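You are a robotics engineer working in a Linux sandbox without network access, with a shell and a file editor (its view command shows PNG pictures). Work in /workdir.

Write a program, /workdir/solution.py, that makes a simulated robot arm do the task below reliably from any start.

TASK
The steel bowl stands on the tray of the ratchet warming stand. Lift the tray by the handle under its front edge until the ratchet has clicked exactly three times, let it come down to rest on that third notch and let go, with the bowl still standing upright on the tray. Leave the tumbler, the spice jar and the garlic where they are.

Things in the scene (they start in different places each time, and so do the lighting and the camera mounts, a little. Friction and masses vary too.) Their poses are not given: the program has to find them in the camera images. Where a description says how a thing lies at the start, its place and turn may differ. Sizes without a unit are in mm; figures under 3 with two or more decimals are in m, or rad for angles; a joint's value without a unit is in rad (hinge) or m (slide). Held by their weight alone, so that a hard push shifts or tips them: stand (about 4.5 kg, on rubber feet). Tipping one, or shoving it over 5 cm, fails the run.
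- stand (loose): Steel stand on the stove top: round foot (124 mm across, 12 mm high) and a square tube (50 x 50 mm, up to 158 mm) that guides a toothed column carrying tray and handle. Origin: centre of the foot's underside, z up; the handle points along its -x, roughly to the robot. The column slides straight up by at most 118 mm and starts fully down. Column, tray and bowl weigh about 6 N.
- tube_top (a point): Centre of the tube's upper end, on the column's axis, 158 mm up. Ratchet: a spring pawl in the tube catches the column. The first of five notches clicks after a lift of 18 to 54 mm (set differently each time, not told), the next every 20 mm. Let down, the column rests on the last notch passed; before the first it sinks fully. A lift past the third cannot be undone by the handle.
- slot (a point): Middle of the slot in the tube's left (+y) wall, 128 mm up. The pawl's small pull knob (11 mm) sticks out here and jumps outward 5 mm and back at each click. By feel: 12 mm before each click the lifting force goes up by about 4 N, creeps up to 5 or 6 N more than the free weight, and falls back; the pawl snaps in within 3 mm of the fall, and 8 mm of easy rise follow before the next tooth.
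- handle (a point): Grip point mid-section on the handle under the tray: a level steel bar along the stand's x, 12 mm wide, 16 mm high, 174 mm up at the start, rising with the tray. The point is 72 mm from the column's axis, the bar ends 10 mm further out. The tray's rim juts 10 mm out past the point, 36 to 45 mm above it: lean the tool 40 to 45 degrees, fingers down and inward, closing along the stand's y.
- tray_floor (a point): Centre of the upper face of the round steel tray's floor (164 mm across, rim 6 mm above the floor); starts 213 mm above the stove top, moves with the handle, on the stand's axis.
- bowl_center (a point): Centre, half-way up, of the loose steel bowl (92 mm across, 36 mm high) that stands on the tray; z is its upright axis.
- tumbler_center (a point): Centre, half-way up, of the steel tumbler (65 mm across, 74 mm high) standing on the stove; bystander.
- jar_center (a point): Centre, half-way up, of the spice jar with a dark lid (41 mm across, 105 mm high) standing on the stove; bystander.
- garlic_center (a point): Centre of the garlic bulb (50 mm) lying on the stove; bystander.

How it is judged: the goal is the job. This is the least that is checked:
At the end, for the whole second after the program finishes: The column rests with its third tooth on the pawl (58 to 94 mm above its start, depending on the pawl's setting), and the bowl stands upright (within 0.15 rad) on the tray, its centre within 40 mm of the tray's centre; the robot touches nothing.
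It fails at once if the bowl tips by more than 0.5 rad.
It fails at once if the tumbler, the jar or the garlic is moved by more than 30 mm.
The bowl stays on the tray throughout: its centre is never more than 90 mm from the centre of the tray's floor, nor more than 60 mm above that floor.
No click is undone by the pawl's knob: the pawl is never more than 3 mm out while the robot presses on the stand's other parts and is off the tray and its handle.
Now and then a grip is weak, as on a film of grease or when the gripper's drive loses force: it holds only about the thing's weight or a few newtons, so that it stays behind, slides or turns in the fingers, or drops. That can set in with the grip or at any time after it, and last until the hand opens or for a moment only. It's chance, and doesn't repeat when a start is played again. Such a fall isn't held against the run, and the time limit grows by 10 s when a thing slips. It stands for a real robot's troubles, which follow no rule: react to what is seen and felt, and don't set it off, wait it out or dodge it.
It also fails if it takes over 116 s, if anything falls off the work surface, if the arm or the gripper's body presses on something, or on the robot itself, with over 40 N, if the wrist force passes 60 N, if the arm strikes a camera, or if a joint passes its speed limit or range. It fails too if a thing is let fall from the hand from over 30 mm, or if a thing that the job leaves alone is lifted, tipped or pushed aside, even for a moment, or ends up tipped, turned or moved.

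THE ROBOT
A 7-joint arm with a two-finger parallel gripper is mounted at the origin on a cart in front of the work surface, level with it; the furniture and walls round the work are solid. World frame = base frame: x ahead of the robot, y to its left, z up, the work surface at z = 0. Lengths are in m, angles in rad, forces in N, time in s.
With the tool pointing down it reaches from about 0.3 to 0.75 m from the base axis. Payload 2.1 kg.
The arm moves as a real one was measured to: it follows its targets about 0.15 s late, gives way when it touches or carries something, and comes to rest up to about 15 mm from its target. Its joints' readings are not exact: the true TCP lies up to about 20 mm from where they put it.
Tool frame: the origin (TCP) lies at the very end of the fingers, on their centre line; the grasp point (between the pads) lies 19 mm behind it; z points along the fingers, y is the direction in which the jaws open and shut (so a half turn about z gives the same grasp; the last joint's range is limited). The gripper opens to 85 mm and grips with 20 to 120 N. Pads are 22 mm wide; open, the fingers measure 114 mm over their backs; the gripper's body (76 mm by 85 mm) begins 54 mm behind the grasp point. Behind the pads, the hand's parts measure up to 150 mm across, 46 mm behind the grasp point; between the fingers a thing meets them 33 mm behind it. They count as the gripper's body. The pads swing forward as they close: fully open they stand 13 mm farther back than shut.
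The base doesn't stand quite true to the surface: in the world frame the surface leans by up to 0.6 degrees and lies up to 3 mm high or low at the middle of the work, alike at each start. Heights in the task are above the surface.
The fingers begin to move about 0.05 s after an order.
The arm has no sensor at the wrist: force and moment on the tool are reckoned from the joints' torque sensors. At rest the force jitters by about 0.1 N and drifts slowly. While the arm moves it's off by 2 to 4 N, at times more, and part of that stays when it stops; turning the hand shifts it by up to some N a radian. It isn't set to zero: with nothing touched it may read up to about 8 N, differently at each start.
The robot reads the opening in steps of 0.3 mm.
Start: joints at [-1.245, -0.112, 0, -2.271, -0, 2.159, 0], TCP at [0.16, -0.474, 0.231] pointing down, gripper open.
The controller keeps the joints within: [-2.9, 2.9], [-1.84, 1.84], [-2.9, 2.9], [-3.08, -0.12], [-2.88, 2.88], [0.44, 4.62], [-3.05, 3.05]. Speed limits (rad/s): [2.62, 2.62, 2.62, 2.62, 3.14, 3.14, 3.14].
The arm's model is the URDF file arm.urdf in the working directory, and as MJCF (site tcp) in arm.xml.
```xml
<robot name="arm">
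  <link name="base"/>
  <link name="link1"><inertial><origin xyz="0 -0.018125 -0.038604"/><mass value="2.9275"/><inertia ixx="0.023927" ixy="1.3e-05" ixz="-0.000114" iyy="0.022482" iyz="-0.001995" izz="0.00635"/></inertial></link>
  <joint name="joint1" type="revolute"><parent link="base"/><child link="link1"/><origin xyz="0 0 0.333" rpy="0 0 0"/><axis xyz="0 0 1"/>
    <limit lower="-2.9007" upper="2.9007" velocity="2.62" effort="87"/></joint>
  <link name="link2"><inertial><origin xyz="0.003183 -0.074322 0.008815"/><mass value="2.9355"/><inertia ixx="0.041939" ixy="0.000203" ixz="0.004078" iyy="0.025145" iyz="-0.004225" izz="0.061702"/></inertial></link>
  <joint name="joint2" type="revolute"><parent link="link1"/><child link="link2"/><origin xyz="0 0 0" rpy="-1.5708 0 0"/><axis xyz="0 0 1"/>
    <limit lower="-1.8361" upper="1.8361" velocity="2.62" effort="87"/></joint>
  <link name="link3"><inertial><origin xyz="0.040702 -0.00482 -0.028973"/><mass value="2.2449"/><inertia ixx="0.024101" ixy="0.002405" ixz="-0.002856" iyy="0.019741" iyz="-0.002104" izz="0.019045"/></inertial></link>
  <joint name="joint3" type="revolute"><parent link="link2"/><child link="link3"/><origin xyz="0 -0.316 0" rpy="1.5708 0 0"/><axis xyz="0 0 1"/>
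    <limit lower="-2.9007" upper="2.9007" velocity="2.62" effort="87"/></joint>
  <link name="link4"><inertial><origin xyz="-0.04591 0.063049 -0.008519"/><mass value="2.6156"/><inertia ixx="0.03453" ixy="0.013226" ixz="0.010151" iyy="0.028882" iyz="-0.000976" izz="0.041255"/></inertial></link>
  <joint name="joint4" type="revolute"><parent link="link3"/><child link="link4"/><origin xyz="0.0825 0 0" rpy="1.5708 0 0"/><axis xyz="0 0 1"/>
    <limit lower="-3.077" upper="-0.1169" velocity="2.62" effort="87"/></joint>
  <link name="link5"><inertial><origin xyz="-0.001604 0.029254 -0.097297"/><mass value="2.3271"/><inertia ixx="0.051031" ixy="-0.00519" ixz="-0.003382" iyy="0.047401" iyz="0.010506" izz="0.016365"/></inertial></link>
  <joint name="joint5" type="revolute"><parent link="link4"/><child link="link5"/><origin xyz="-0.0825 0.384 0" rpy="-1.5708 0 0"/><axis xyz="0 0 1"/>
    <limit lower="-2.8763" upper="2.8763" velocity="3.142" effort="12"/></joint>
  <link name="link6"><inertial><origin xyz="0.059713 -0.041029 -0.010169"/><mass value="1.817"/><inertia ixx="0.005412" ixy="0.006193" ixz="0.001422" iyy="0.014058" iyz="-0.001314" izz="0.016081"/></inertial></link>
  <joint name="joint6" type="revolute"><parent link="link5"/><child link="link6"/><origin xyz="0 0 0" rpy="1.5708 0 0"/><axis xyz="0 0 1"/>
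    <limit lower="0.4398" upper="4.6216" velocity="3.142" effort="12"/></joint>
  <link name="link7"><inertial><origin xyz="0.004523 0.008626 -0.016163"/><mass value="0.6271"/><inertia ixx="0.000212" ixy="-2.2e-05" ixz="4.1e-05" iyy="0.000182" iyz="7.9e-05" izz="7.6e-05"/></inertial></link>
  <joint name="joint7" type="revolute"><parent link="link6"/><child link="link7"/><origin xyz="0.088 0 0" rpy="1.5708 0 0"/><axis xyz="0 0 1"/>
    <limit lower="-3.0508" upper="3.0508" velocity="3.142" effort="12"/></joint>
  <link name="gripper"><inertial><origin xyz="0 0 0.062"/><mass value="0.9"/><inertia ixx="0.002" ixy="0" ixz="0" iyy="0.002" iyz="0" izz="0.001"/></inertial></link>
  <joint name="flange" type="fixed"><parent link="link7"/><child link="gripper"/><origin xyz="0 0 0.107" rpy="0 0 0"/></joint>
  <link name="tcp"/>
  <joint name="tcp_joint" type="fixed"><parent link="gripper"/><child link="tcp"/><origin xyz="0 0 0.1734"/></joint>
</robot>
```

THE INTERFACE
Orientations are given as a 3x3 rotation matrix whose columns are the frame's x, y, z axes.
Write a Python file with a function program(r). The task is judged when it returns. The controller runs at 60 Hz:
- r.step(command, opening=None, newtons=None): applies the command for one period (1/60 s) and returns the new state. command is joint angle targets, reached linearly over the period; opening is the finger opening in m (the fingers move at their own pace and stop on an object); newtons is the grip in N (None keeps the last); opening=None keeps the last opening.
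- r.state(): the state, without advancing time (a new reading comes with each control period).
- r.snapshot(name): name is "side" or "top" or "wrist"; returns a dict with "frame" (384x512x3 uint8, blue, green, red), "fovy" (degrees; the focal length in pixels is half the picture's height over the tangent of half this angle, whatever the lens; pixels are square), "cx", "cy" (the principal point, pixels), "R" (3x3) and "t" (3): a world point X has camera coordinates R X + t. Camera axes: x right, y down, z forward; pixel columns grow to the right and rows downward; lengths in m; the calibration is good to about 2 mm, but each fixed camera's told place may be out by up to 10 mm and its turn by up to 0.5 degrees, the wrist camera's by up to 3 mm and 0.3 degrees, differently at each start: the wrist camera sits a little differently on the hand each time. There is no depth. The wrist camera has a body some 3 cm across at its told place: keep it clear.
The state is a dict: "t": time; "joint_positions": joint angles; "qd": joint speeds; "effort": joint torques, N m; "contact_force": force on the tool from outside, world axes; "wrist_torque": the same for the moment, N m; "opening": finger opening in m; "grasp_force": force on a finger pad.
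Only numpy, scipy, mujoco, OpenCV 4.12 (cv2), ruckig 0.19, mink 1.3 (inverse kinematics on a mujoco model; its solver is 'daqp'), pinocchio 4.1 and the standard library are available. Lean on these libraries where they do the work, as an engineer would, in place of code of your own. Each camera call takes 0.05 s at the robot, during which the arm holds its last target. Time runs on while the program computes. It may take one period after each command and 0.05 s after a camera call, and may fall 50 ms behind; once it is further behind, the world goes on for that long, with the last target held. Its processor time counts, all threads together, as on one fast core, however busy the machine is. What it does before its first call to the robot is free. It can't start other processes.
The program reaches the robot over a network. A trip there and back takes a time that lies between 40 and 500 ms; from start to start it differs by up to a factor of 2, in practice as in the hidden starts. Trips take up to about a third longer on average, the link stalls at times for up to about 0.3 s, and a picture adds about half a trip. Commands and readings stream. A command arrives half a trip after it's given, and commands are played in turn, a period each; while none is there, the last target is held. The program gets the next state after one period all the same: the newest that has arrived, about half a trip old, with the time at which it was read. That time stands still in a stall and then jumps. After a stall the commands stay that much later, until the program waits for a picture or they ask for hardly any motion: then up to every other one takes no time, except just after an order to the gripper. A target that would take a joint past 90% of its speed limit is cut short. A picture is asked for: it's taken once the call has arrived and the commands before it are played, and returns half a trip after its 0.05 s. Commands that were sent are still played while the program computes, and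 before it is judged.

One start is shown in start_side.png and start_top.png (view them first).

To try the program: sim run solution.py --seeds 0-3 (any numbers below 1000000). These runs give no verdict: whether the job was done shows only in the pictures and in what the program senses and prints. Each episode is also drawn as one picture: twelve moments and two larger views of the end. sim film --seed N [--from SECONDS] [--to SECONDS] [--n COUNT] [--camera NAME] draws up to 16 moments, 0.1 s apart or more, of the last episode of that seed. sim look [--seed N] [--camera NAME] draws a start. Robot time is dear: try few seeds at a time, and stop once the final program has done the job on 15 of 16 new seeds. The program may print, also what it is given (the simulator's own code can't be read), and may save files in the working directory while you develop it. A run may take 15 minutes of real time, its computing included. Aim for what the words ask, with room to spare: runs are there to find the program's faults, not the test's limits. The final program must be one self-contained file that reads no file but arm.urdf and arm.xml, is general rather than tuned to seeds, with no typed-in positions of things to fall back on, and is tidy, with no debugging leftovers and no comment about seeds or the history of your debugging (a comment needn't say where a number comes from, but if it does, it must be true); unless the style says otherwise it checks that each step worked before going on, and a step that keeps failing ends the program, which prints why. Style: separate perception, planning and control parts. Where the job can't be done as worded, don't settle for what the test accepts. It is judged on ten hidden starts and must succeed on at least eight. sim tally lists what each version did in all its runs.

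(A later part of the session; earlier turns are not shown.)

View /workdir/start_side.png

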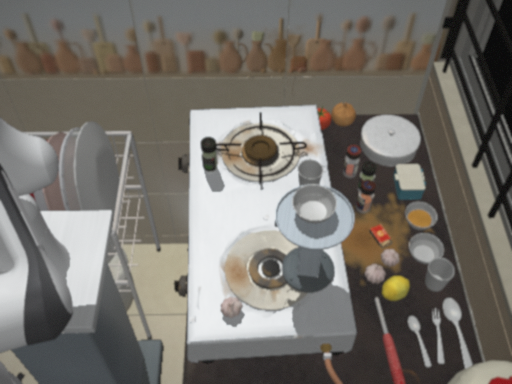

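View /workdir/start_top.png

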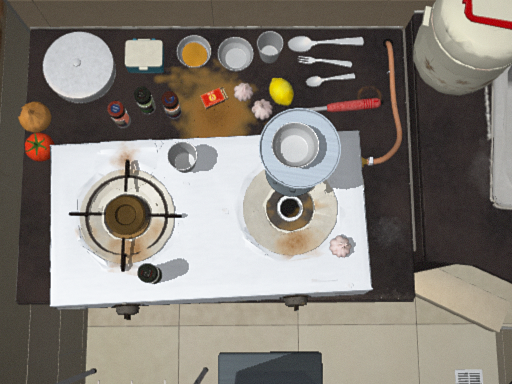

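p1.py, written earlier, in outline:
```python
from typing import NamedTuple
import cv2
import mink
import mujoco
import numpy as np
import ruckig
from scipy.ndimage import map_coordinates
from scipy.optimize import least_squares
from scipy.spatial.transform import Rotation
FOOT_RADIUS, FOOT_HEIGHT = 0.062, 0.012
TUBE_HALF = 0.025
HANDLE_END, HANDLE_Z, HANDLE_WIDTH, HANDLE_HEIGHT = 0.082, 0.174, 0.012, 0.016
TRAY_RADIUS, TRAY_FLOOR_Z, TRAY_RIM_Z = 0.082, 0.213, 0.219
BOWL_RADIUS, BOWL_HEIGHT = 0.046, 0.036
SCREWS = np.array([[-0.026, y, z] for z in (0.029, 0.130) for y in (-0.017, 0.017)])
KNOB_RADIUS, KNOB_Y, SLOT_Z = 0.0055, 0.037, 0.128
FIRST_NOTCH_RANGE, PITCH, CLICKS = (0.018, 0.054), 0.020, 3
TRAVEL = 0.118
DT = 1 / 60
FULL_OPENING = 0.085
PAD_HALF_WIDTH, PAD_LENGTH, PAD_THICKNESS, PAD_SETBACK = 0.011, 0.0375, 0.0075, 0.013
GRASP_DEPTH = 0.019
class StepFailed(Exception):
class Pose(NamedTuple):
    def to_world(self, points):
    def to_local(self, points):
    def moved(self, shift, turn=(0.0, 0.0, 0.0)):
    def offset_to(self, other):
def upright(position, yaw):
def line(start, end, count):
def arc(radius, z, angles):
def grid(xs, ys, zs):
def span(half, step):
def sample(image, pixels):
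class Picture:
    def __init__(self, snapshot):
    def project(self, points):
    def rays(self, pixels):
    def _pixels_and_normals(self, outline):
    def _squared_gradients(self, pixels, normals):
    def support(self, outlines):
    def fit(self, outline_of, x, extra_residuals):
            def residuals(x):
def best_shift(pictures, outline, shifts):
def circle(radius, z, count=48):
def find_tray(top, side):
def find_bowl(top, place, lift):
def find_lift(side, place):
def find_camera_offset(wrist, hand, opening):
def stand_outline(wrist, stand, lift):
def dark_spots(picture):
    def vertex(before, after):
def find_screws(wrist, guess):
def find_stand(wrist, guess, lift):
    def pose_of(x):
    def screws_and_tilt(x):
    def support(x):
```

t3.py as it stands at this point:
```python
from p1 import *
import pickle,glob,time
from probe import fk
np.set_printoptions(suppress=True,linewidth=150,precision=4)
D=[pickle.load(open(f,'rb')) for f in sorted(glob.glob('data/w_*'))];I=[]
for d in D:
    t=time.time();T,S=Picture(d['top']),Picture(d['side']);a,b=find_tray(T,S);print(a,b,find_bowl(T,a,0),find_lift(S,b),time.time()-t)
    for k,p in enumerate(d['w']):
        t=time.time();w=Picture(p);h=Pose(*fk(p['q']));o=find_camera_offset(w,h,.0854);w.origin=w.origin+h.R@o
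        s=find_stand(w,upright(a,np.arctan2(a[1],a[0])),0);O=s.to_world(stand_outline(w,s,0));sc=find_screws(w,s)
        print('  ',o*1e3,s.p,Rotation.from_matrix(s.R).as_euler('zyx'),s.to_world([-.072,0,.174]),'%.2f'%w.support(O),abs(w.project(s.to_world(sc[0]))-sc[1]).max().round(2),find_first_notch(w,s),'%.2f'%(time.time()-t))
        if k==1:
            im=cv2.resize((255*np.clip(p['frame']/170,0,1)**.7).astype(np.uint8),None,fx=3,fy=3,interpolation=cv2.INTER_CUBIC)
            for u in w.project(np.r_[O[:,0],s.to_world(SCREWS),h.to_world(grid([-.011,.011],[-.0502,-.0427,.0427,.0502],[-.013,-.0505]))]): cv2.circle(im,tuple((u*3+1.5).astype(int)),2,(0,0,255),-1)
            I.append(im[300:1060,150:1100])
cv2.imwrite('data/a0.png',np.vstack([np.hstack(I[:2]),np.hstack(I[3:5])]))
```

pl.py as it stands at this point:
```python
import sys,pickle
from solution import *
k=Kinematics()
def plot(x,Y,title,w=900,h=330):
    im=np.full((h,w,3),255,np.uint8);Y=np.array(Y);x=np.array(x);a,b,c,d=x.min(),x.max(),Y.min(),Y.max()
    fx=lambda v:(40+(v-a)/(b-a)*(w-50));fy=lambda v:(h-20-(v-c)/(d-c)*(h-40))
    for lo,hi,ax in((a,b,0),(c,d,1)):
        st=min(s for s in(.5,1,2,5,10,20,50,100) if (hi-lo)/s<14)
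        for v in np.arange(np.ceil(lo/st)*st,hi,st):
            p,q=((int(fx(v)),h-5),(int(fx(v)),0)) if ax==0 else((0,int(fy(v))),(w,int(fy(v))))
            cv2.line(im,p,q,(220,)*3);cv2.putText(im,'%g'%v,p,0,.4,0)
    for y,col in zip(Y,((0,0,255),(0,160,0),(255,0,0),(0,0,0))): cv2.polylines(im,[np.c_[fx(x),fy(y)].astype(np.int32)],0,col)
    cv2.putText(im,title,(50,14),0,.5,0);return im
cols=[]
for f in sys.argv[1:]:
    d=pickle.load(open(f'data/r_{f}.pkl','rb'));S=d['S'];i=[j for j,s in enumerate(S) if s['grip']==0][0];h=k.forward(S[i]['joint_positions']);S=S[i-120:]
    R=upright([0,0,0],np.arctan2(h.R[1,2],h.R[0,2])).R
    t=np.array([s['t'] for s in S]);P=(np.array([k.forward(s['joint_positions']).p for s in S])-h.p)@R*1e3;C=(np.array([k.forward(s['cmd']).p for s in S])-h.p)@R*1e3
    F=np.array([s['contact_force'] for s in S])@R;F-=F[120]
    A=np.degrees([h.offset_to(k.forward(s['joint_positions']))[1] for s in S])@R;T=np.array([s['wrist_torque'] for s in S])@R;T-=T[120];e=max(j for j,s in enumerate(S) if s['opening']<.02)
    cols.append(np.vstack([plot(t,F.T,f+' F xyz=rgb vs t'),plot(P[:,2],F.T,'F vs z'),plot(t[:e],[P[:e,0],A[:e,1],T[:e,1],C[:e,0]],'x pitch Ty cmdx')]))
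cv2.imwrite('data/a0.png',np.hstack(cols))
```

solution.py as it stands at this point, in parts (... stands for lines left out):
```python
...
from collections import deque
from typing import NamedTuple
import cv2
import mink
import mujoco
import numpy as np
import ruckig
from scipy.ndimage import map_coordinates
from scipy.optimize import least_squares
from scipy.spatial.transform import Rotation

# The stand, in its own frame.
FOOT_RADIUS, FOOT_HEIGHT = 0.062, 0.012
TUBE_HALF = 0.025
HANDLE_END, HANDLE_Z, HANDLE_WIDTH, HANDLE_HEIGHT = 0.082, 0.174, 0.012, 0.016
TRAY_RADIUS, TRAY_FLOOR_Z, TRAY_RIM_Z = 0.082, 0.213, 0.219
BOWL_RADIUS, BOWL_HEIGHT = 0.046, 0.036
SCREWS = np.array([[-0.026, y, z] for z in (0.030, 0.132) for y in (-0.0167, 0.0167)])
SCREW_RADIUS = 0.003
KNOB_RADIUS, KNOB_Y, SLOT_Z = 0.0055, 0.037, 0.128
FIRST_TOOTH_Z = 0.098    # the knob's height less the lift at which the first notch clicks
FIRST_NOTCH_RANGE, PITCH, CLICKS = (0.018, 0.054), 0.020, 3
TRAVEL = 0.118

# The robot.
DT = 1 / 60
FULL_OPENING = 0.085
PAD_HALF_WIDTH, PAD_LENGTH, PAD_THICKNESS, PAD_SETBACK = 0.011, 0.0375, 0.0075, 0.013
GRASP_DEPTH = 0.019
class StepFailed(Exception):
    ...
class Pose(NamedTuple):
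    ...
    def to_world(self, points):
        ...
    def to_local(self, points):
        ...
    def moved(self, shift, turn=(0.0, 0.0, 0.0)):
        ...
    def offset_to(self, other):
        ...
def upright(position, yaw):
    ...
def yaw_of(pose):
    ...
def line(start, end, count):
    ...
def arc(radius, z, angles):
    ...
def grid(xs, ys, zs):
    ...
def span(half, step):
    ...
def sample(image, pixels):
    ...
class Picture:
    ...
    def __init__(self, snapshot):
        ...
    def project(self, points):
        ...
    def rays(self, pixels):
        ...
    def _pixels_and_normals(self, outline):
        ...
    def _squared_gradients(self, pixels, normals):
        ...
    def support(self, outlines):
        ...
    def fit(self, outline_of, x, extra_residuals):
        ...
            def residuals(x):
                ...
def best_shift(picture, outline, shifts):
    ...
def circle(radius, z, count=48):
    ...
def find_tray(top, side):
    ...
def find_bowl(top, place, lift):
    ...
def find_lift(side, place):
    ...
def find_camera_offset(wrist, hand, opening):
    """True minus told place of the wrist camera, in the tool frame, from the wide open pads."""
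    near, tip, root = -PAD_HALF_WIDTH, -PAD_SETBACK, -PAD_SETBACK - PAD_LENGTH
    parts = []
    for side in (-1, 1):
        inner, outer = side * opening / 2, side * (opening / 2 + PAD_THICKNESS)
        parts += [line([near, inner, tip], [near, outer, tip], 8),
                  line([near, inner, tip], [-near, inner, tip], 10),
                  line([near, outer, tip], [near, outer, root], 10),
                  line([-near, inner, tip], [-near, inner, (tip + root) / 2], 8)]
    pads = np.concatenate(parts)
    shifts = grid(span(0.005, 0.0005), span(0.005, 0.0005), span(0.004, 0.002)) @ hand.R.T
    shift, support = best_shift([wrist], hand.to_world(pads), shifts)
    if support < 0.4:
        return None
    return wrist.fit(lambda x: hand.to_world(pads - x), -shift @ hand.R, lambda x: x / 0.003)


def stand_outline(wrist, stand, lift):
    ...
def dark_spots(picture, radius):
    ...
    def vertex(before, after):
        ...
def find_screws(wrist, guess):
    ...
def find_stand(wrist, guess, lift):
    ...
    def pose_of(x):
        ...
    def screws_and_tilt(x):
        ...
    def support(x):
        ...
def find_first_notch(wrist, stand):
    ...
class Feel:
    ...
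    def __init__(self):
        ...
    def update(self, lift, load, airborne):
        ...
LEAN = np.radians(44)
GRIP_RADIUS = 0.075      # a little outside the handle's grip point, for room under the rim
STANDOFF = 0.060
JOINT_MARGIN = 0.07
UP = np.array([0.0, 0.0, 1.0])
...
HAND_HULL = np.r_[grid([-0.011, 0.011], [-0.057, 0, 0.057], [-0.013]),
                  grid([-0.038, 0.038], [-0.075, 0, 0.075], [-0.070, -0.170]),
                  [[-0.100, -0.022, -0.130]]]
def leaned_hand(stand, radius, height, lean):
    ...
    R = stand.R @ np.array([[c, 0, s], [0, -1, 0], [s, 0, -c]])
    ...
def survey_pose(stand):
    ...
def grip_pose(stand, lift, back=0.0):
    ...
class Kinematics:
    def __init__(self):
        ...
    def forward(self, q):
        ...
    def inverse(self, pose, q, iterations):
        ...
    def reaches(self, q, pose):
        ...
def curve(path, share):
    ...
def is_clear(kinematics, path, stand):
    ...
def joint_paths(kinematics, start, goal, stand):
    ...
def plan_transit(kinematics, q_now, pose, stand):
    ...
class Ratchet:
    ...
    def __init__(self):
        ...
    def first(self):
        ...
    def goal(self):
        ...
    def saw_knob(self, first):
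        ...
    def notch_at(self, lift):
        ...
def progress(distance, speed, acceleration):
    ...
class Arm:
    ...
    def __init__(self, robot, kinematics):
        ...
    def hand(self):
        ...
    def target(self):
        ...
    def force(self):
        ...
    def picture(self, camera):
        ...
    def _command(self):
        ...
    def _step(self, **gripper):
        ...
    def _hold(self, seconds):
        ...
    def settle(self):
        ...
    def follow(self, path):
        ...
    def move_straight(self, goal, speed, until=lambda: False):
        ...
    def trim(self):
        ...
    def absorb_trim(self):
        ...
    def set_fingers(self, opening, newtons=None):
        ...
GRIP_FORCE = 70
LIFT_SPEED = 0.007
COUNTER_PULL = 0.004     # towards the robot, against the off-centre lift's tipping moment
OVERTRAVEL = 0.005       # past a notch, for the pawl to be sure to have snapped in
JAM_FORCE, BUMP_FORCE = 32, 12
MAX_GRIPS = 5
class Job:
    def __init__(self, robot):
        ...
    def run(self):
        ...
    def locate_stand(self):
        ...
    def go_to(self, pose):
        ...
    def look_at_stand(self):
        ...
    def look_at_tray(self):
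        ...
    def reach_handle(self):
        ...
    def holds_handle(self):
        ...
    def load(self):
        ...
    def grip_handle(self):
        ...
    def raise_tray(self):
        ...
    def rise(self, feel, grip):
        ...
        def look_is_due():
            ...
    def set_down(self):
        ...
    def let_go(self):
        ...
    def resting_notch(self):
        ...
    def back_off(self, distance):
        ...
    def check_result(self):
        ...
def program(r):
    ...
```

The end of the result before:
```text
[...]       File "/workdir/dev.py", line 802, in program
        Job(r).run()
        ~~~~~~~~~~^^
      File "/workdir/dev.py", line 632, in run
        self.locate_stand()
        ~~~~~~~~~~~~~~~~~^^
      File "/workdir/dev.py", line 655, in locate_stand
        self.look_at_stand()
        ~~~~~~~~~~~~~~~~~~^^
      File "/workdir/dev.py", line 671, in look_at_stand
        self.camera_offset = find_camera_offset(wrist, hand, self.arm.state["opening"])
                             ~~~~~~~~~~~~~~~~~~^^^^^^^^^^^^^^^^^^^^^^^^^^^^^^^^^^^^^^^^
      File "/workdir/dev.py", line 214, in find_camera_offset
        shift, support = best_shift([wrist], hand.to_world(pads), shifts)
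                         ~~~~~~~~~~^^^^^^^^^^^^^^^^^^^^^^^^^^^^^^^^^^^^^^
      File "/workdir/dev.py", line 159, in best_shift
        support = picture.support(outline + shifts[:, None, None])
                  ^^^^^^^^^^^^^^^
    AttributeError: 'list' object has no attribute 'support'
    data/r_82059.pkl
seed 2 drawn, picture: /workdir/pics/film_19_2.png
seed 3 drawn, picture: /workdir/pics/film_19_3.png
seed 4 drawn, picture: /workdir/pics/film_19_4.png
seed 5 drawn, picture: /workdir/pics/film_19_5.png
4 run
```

```bash
cd /workdir; sed -i 's/best_shift(\[wrist\]/best_shift(wrist/; s/(0.030, 0.132)/(0.030, 0.131)/; s/FIRST_TOOTH_Z = 0.098/FIRST_TOOTH_Z = 0.097/' solution.py; sed -i 's/from p1 import/from solution import/' t3.py; OMP_NUM_THREADS=1 python3 t3.py | cut -c1-170 && cat solution.py wrap.py > dev.py && sim run dev.py --seeds 2-5
```

```text
[0.504 0.101 0.   ] [0.4995 0.1025 0.    ] (array([0.006, 0.002, 0.   ]), np.float64(0.9484442293498659)) 0.001 1.1201181411743164
   [1.2016 0.7201 0.7153] [ 0.5061  0.0979 -0.0058] [-0.1613  0.0388 -0.0117] [0.4418 0.1116 0.1707] 0.79 0.38 0.040000000000000036 0.54
   [1.1418 0.6615 0.6266] [ 0.5064  0.0985 -0.005 ] [-0.1601  0.046  -0.0098] [0.4434 0.1117 0.1719] 0.84 0.42 0.038500000000000034 0.51
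   [1.21   0.7185 0.6871] [ 0.5039  0.0991 -0.005 ] [-0.1727  0.0426 -0.0217] [0.4404 0.1153 0.1715] 0.80 0.75 None 0.53
[0.566 0.074 0.   ] [0.5735 0.066  0.    ] (array([ 0.008, -0.02 ,  0.   ]), np.float64(0.9421944057144094)) 0.0 1.0713510513305664
   [-0.6743  0.0537 -0.5475] [ 0.5833  0.0673 -0.0036] [-0.2354  0.0225 -0.0121] [0.5172 0.0862 0.1717] 0.82 0.36 0.02100000000000002 0.53
   [-0.6427  0.0466 -0.5045] [ 0.5838  0.0667 -0.0036] [-0.2378  0.031  -0.0104] [0.5192 0.0855 0.1723] 0.78 0.42 0.02150000000000002 0.48
   [-0.6066  0.0889 -0.484 ] [ 0.5812  0.0681 -0.0049] [-0.2469  0.0299 -0.0218] [0.5166 0.0895 0.1707] 0.82 0.58 None 0.50
[0.601 0.051 0.   ] [0.612 0.03  0.   ] (array([-0.008,  0.004,  0.   ]), np.float64(0.8858227461638171)) 0.0005 1.1465132236480713
   [-2.1614 -1.9796  2.3866] [0.6284 0.0335 0.008 ] [ 0.3312  0.0005 -0.0081] [0.5604 0.0115 0.1822] 0.82 0.42 0.04550000000000004 0.54
   [-2.2237 -2.0675  2.3093] [0.6265 0.0378 0.0087] [ 0.3407  0.0063 -0.0022] [0.5598 0.0141 0.1831] 0.81 0.4 0.04550000000000004 0.51
   [-2.147  -1.9736  2.4051] [0.6268 0.0355 0.0059] [ 0.3313  0.0077 -0.0153] [0.5601 0.0148 0.1807] 0.67 0.44 0.04650000000000004 0.54
[0.604 0.127 0.   ] [0.6015 0.1345 0.    ] (array([-0.008, -0.014,  0.   ]), np.float64(0.9367959165074063)) 0.0 1.1628196239471436
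   [-3.0548  0.4044  1.8727] [0.6124 0.1251 0.0064] [ 0.1368 -0.0022 -0.0095] [0.5407 0.1169 0.1804] 0.78 0.36 0.04450000000000004 0.62
   [-3.0923  0.371   1.8695] [0.6104 0.1281 0.0067] [ 0.1327  0.0067 -0.0032] [0.5402 0.1191 0.1812] 0.79 0.54 0.04400000000000004 0.57
   [-3.1487  0.3913  1.7263] [0.6022 0.1303 0.0034] [ 0.1251  0.0156 -0.0104] [0.5335 0.1231 0.1786] 0.82 0.49 0.04400000000000004 0.56
[ 0.628 -0.067  0.   ] [ 0.6115 -0.0635  0.    ] (array([ 0.002, -0.014,  0.   ]), np.float64(0.9047108322690743)) 0.001 1.1665303707122803
   [-2.6432  1.0145  3.0301] [ 0.6378 -0.0704  0.007 ] [-0.346   0.0052 -0.0085] [ 0.571  -0.0444  0.1811] 0.70 0.27 0.020000000000000018 0.55
   [-2.6284  1.0119  3.0073] [ 0.6358 -0.0682  0.008 ] [-0.3484  0.0139 -0.0041] [ 0.5706 -0.0429  0.1828] 0.71 0.5 0.020000000000000018 0.59
   [-2.6616  1.0257  2.8945] [ 0.6285 -0.0644  0.0049] [-0.3619  0.0215 -0.011 ] [ 0.5649 -0.037   0.18  ] 0.74 0.63 None 0.49
[ 0.639 -0.028  0.   ] [ 0.642  -0.0245  0.    ] (array([-0.002, -0.002,  0.   ]), np.float64(0.896591263808065)) 0.0005 1.1204185485839844
   [-0.6691  0.0806  3.1733] [ 0.6531 -0.0242  0.008 ] [ 0.2134  0.0025 -0.0067] [ 0.5831 -0.0383  0.1823] 0.73 0.34 0.03400000000000003 0.52
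   [-0.777   0.0055  3.0529] [ 0.6515 -0.0222  0.0086] [ 0.2206  0.0094 -0.0038] [ 0.5829 -0.0373  0.1833] 0.71 0.46 0.03450000000000003 0.48
   [-0.7394  0.1279  2.9775] [ 0.6457 -0.0186  0.0039] [ 0.2003  0.0203 -0.0079] [ 0.5787 -0.0315  0.1794] 0.74 0.45 0.03450000000000003 0.54
seed 2: ran (44.55 s, 2.2 s of it while the program computed)
  peaks (forces smoothed over 0.04 s; joint_speed as a share of its limit): {'wrist_N': 20.14, 'joint_speed': 0.47}
  printed:
      [13.8] reach_handle True q[-0.09  0.07  0.41 -2.74  0.33  3.59 -0.2 ] p[0.61 0.12] dyaw -0.05 cam [-3.12  0.38  1.8 ] knob [44.  44.5 44.  44. ] trip 0.26
    Click 1 felt at a lift of 41 mm.
    Click 2 felt at a lift of 59 mm.
    Click 3 felt at a lift of 81 mm.
      [34.1] raise_tray 94.0
    Done: the tray rests on notch 3, 84 mm up, with the bowl 16 mm from its centre.
    data/r_71139.pkl
seed 3: ran (44.26 s, 2.2 s of it while the program computed)
  peaks (forces smoothed over 0.04 s; joint_speed as a share of its limit): {'wrist_N': 19.2, 'joint_speed': 0.47}
  printed:
      [15.3] reach_handle True q[-0.44  0.1   0.47 -2.35  1.97  3.08 -2.14] p[ 0.64 -0.04] dyaw 0.25 cam [-0.7   0.07  3.14] knob [34.  34.5 34.5 34.5] trip 0.29
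    Click 1 felt at a lift of 29 mm.
    Click 2 felt at a lift of 55 mm.
    Click 3 felt at a lift of 72 mm.
      [33.7] raise_tray 84.0
    Done: the tray rests on notch 3, 73 mm up, with the bowl 4 mm from its centre.
    data/r_2841.pkl
seed 4: ran (43.31 s, 2.02 s of it while the program computed)
  peaks (forces smoothed over 0.04 s; joint_speed as a share of its limit): {'wrist_N': 20.47, 'joint_speed': 0.36}
  printed:
      [16.1] reach_handle True q[ 0.27  0.14  0.28 -2.59  1.23  3.72 -0.6 ] p[0.6  0.06] dyaw -0.33 cam [-0.59  0.07 -1.08] knob [21.5 22.  21.5 21.5] trip 0.33
    Click 3 felt at a lift of 56 mm.
      [32.6] raise_tray 75.5
    Done: the tray rests on notch 3, 56 mm up, with the bowl 20 mm from its centre.
    data/r_81860.pkl
seed 5: ran (51.53 s, 2.09 s of it while the program computed)
  peaks (forces smoothed over 0.04 s; joint_speed as a share of its limit): {'wrist_N': 21.59, 'joint_speed': 0.46}
  printed:
      [20.2] reach_handle True q[-0.73 -0.36  0.92 -2.66 -2.15  3.17  2.56] p[0.51 0.1 ] dyaw -0.33 cam [1.21 0.74 0.71] knob [44.5 39.5 39.  39. ] trip 0.39
    Click 1 felt at a lift of 37 mm.
    Click 2 felt at a lift of 57 mm.
    Click 3 felt at a lift of 81 mm.
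      [40.0] raise_tray 93.5
    Done: the tray rests on notch 3, 82 mm up, with the bowl 6 mm from its centre.
    data/r_82059.pkl
seed 2 drawn, picture: /workdir/pics/film_23_2.png
seed 3 drawn, picture: /workdir/pics/film_23_3.png
seed 4 drawn, picture: /workdir/pics/film_23_4.png
seed 5 drawn, picture: /workdir/pics/film_23_5.png
4 run
```

```bash
cd /workdir; python3 pl.py 71139 2841; cp data/a0.png data/a1.png; python3 pl.py 81860 82059
cat > t5.py <<'E'
from solution import *
import pickle,sys
k=Kinematics();rows=[]
for f in sys.argv[1:]:
    P=pickle.load(open(f'data/r_{f}.pkl','rb'))['P'];a,b=find_tray(Picture(P[0]),Picture(P[1]));z0=k.forward([p for p in P if p['name']=='wrist'][3]['q']).p[2];I=[];o=[]
    for p in P:
        if p['name']!='side':continue
        w=Picture(p);l=find_lift(w,b);sh,su=best_shift(w,circle(.082,.219+l,96)+b,grid(span(.006,.001),[0],[0]));o.append('%.1f/%.1f(%d,%.2f)'%((k.forward(p['q']).p[2]-z0)*1e3,l*1e3,round(sh[0]*1e3),su))
        u=w.project(b+[0,0,.219+l]).astype(int)-[55,50];im=cv2.resize(p['frame'][u[1]:u[1]+100,u[0]:u[0]+110],None,fx=4,fy=4,interpolation=cv2.INTER_CUBIC)
        for v in w.project(circle(.082,.219+l,24)[:,0]+b+sh): cv2.circle(im,tuple(((v-u)*4+2).astype(int)),1,(0,0,255),-1)
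        I.append(im)
    print(f,*o);rows.append(np.hstack([I[0],I[2],I[-3],I[-1]]))
cv2.imwrite('data/a2.png',np.vstack(rows[:4]))
E
python3 t5.py 81860 82059 71139 2841
```

View /workdir/data/a0.png

View /workdir/data/a1.png

View /workdir/data/a2.png

```text
81860 62.5/0.0(0,0.69) 9.8/5.0(-2,0.80) 30.8/24.5(-3,0.81) 50.8/48.5(-3,0.79) 70.9/75.5(-2,0.79) 61.7/56.5(4,0.77) 55.9/56.5(4,0.78)
82059 71.2/1.0(-1,0.67) 12.2/11.0(-2,0.70) 23.9/25.0(-6,0.68) 45.8/47.5(-6,0.82) 66.0/71.5(1,0.84) 86.8/93.5(-3,0.85) 71.5/81.5(2,0.85) 70.6/81.5(3,0.85)
71139 64.2/0.0(-1,0.76) 11.2/10.0(-6,0.81) 22.2/19.5(-5,0.82) 31.8/32.0(-2,0.84) 52.6/50.5(1,0.84) 72.8/72.5(-1,0.79) 92.9/94.0(-2,0.74) 77.0/84.0(-1,0.80) 76.2/83.5(-1,0.80)
2841 66.9/0.5(0,0.84) 11.3/9.0(-1,0.82) 22.0/18.0(-1,0.80) 44.9/47.0(-3,0.80) 65.4/63.5(-1,0.81) 85.6/84.0(-2,0.75) 69.4/73.0(-2,0.72) 68.8/73.0(-3,0.77)
```

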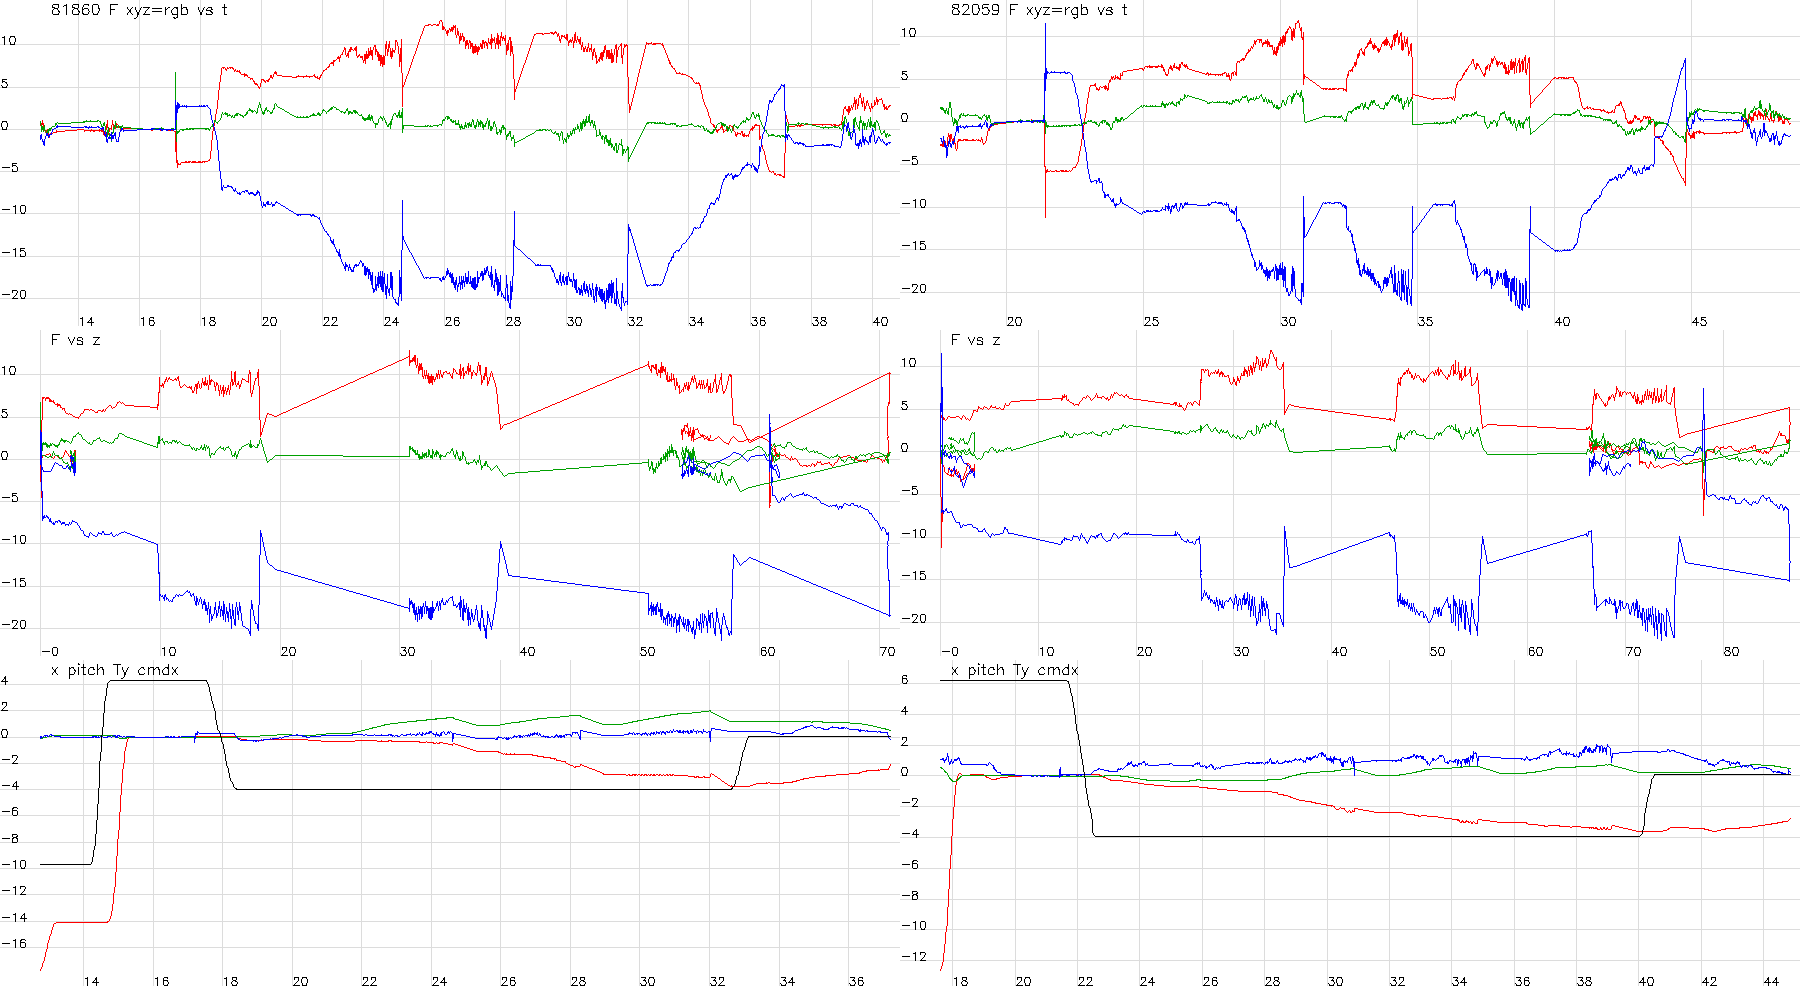

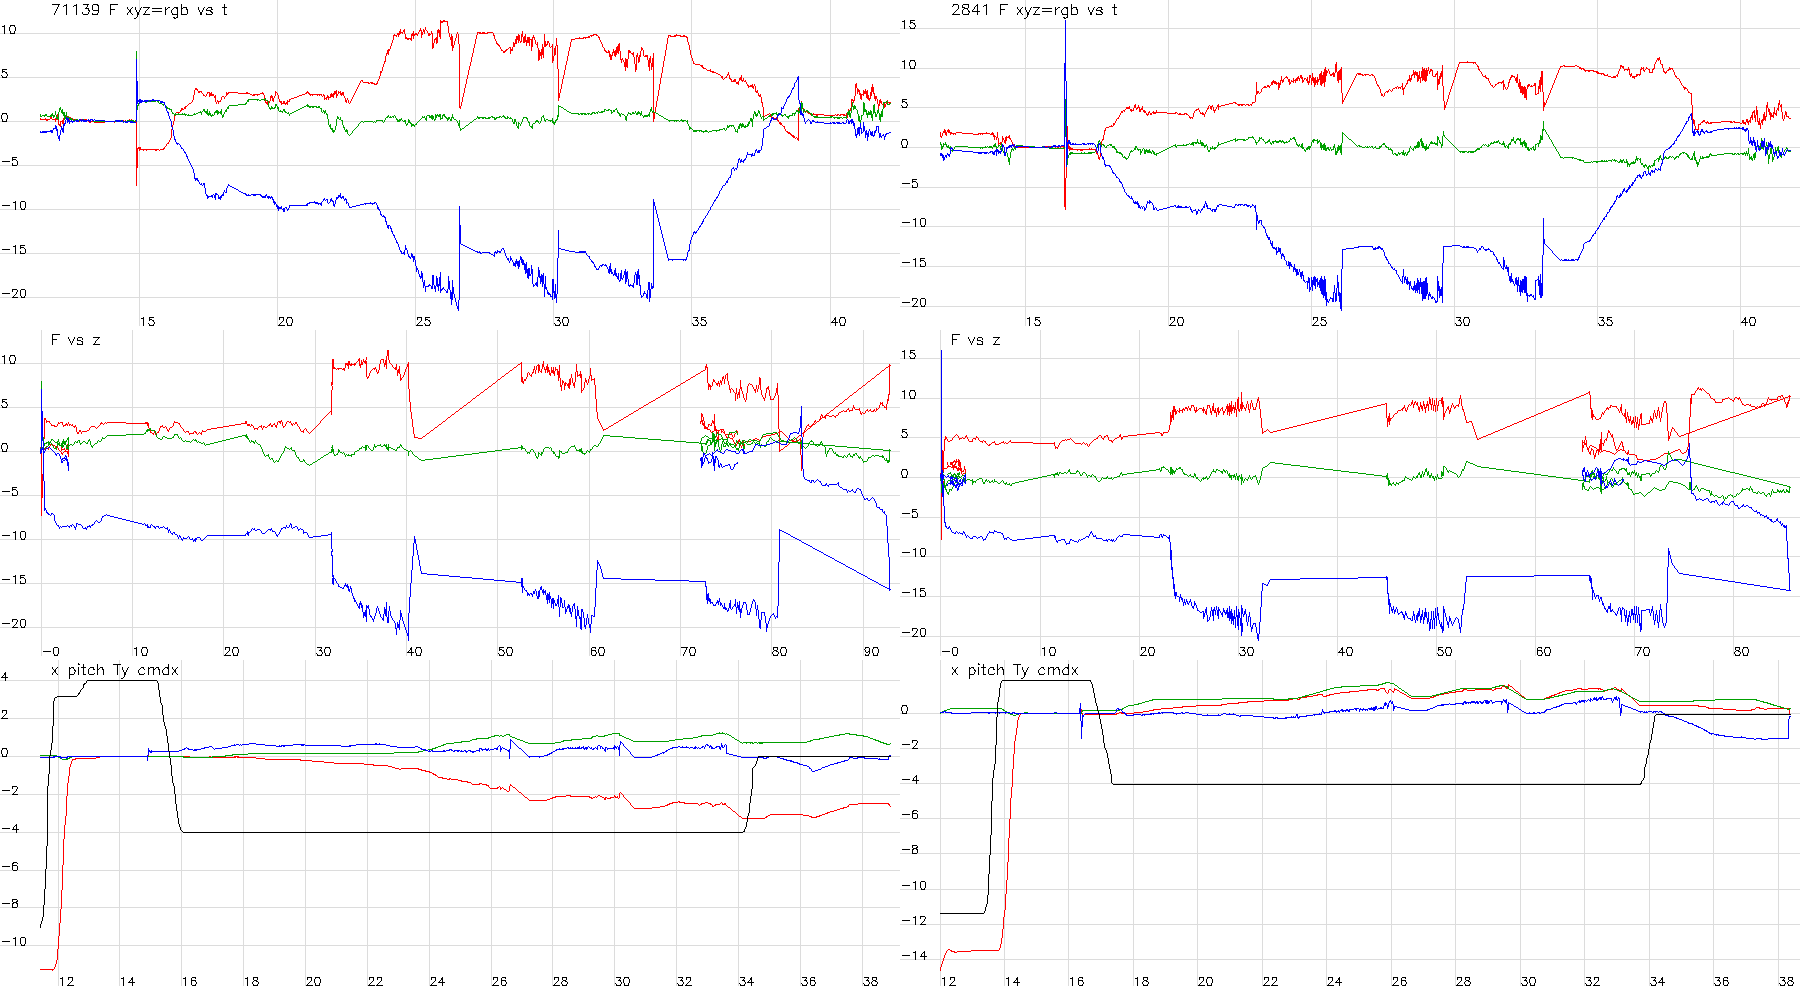

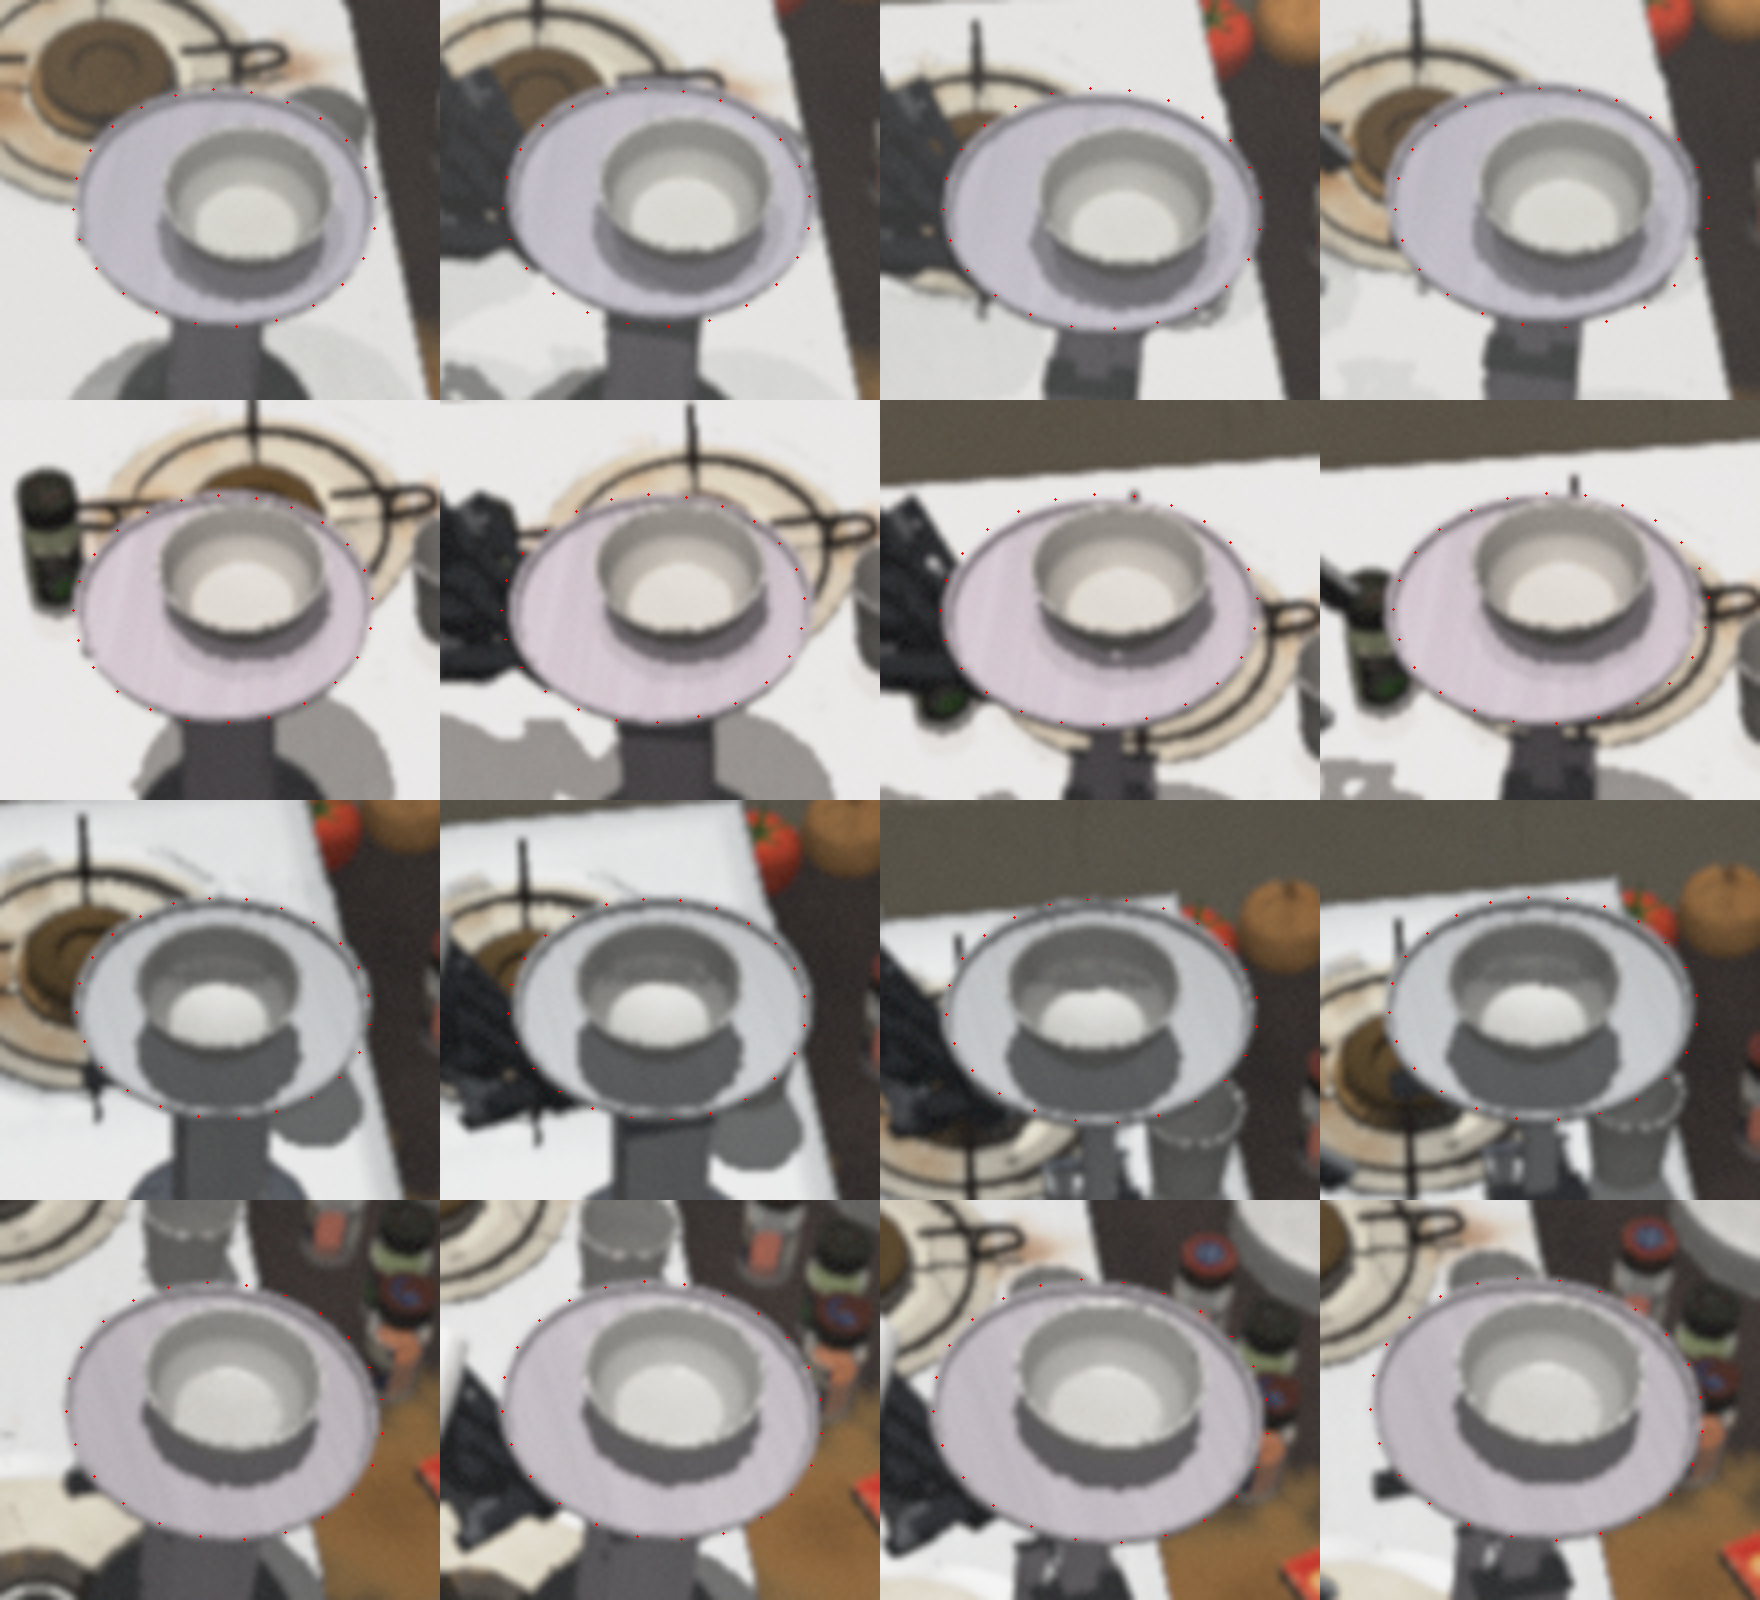

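```bash
cd /workdir; cat > t6.py <<'E'
from solution import *
import pickle,sys
np.set_printoptions(suppress=True,linewidth=170,precision=1)
k=Kinematics()
def ncc(w0,w,b,l,radii,hp):
    pts=np.concatenate([circle(r,.219,max(8,int(r*900)))[:,0] for r in radii])+b
    f=lambda w:w.log_grey-(cv2.GaussianBlur(w.log_grey,(0,0),hp) if hp else 0)
    A=sample(f(w0),w0.project(pts));sh=grid(span(.006,.001),[0],l+span(.009,.0005));B=sample(f(w),w.project(pts+sh[:,None]))
    A-=A.mean();B-=B.mean(1,keepdims=True);c=B@A/np.linalg.norm(B,axis=1)/np.linalg.norm(A);return sh[c.argmax(),2]
def rad(w0,w,b,l,radii,n=72,sat=.15):
    pts=np.stack([circle(r,.219,n)[:,0] for r in radii],1)+b
    g=lambda w,P:np.tanh(np.diff(sample(w.log_grey,w.project(P)),axis=-1)/sat)
    A=g(w0,pts).ravel();sh=grid(span(.006,.001),[0],l+span(.009,.0005));B=g(w,pts+sh[:,None,None]).reshape(len(sh),-1)
    c=B@A/np.linalg.norm(B,axis=1)/np.linalg.norm(A);return sh[c.argmax(),2]
for f in sys.argv[1:]:
    P=pickle.load(open(f'data/r_{f}.pkl','rb'))['P'];w0=Picture(P[1]);a,b=find_tray(Picture(P[0]),w0);z0=k.forward([p for p in P if p['name']=='wrist'][3]['q']).p[2];o=[]
    for p in P[2:]:
        if p['name']!='side':continue
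        w=Picture(p);l=find_lift(w,b);h=k.forward(p['q']).p[2]-z0 if p['opening']<.02 else 0
        ft=lambda w,l:w.fit(lambda x:circle(.082,.218,96)+b+[x[0],0,x[1]],np.array([0,l]),lambda x:[x[0]/.003])[1]
        o.append(np.r_[h,np.array([l,ft(w,l)-ft(w0,0),ncc(w0,w,b,l,np.arange(.004,.081,.003),0),rad(w0,w,b,l,np.arange(.071,.0815,.002)),rad(w0,w,b,l,np.arange(.021,.0815,.002))])-h])
    print(f);print(np.array(o).T*1e3)
E
python3 t6.py 81860 82059 71139 2841 88938 38486
```

```text
81860
[[ 9.8 30.8 50.8 70.9  0.   0. ]
 [-4.8 -6.3 -2.3  4.6 56.5 56.5]
 [ 1.1  2.2  2.8  4.1 63.9 63.7]
 [-0.3  0.2  0.7  1.1 62.  62. ]
 [-0.3 -0.3 -0.3  0.1 61.  61. ]
 [-0.3 -0.3  0.2  1.1 62.  62. ]]
82059
[[12.2 23.9 45.8 66.  86.8  0.   0. ]
 [-1.2  1.1  1.7  5.5  6.7 81.5 81.5]
 [-2.7 -3.5 -1.1 -1.3 -0.6 76.3 76.1]
 [-1.7 -1.4  0.7  1.5  2.2 80.5 80.5]
 [-1.7 -1.4 -0.3  0.5  0.7 78.5 78.5]
 [-1.7 -1.4  0.2  1.5  2.2 80.  80. ]]
71139
[[11.2 22.2 31.8 52.6 72.8 92.9  0.   0. ]
 [-1.2 -2.7  0.2 -2.1 -0.3  1.1 84.  83.5]
 [-1.7 -1.7 -0.8 -0.6 -1.   1.  83.8 83.3]
 [-1.7 -1.7 -0.8 -0.1  0.2  0.6 84.  84. ]
 [-1.7 -2.2 -1.8 -1.1 -1.3 -0.9 82.5 82.5]
 [-1.7 -1.7 -1.3 -0.6 -0.3 -0.4 83.  83. ]]
2841
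[[11.3 22.  44.9 65.4 85.6  0.   0. ]
 [-2.3 -4.   2.1 -1.9 -1.6 73.  73. ]
 [-2.1 -2.3 -1.5 -1.6 -1.1 74.  73.9]
 [-2.3 -2.5 -1.4 -0.9 -1.1 75.  75. ]
 [-1.8 -2.5 -1.4 -1.9 -2.1 74.  74. ]
 [-1.8 -2.  -1.4 -1.4 -1.1 75.  75. ]]
88938
[[ 0.2 71.6 60.6  0. ]
 [ 0.3 -6.6 -2.6 57. ]
 [ 0.  -4.7 -1.8 58.1]
 [-0.7 -5.6 -2.6 58.5]
 [-0.7 -6.1 -3.1 58. ]
 [-0.7 -5.6 -2.1 58.5]]
38486
[[ 0.  98.8 87.3  0. ]
 [-0.  -3.8 -1.8 87. ]
 [-0.2 -5.2 -3.4 83.8]
 [-0.5 -3.8 -2.3 85. ]
 [-0.  -4.3 -3.3 84.5]
 [-0.5 -3.8 -2.3 85. ]]
```

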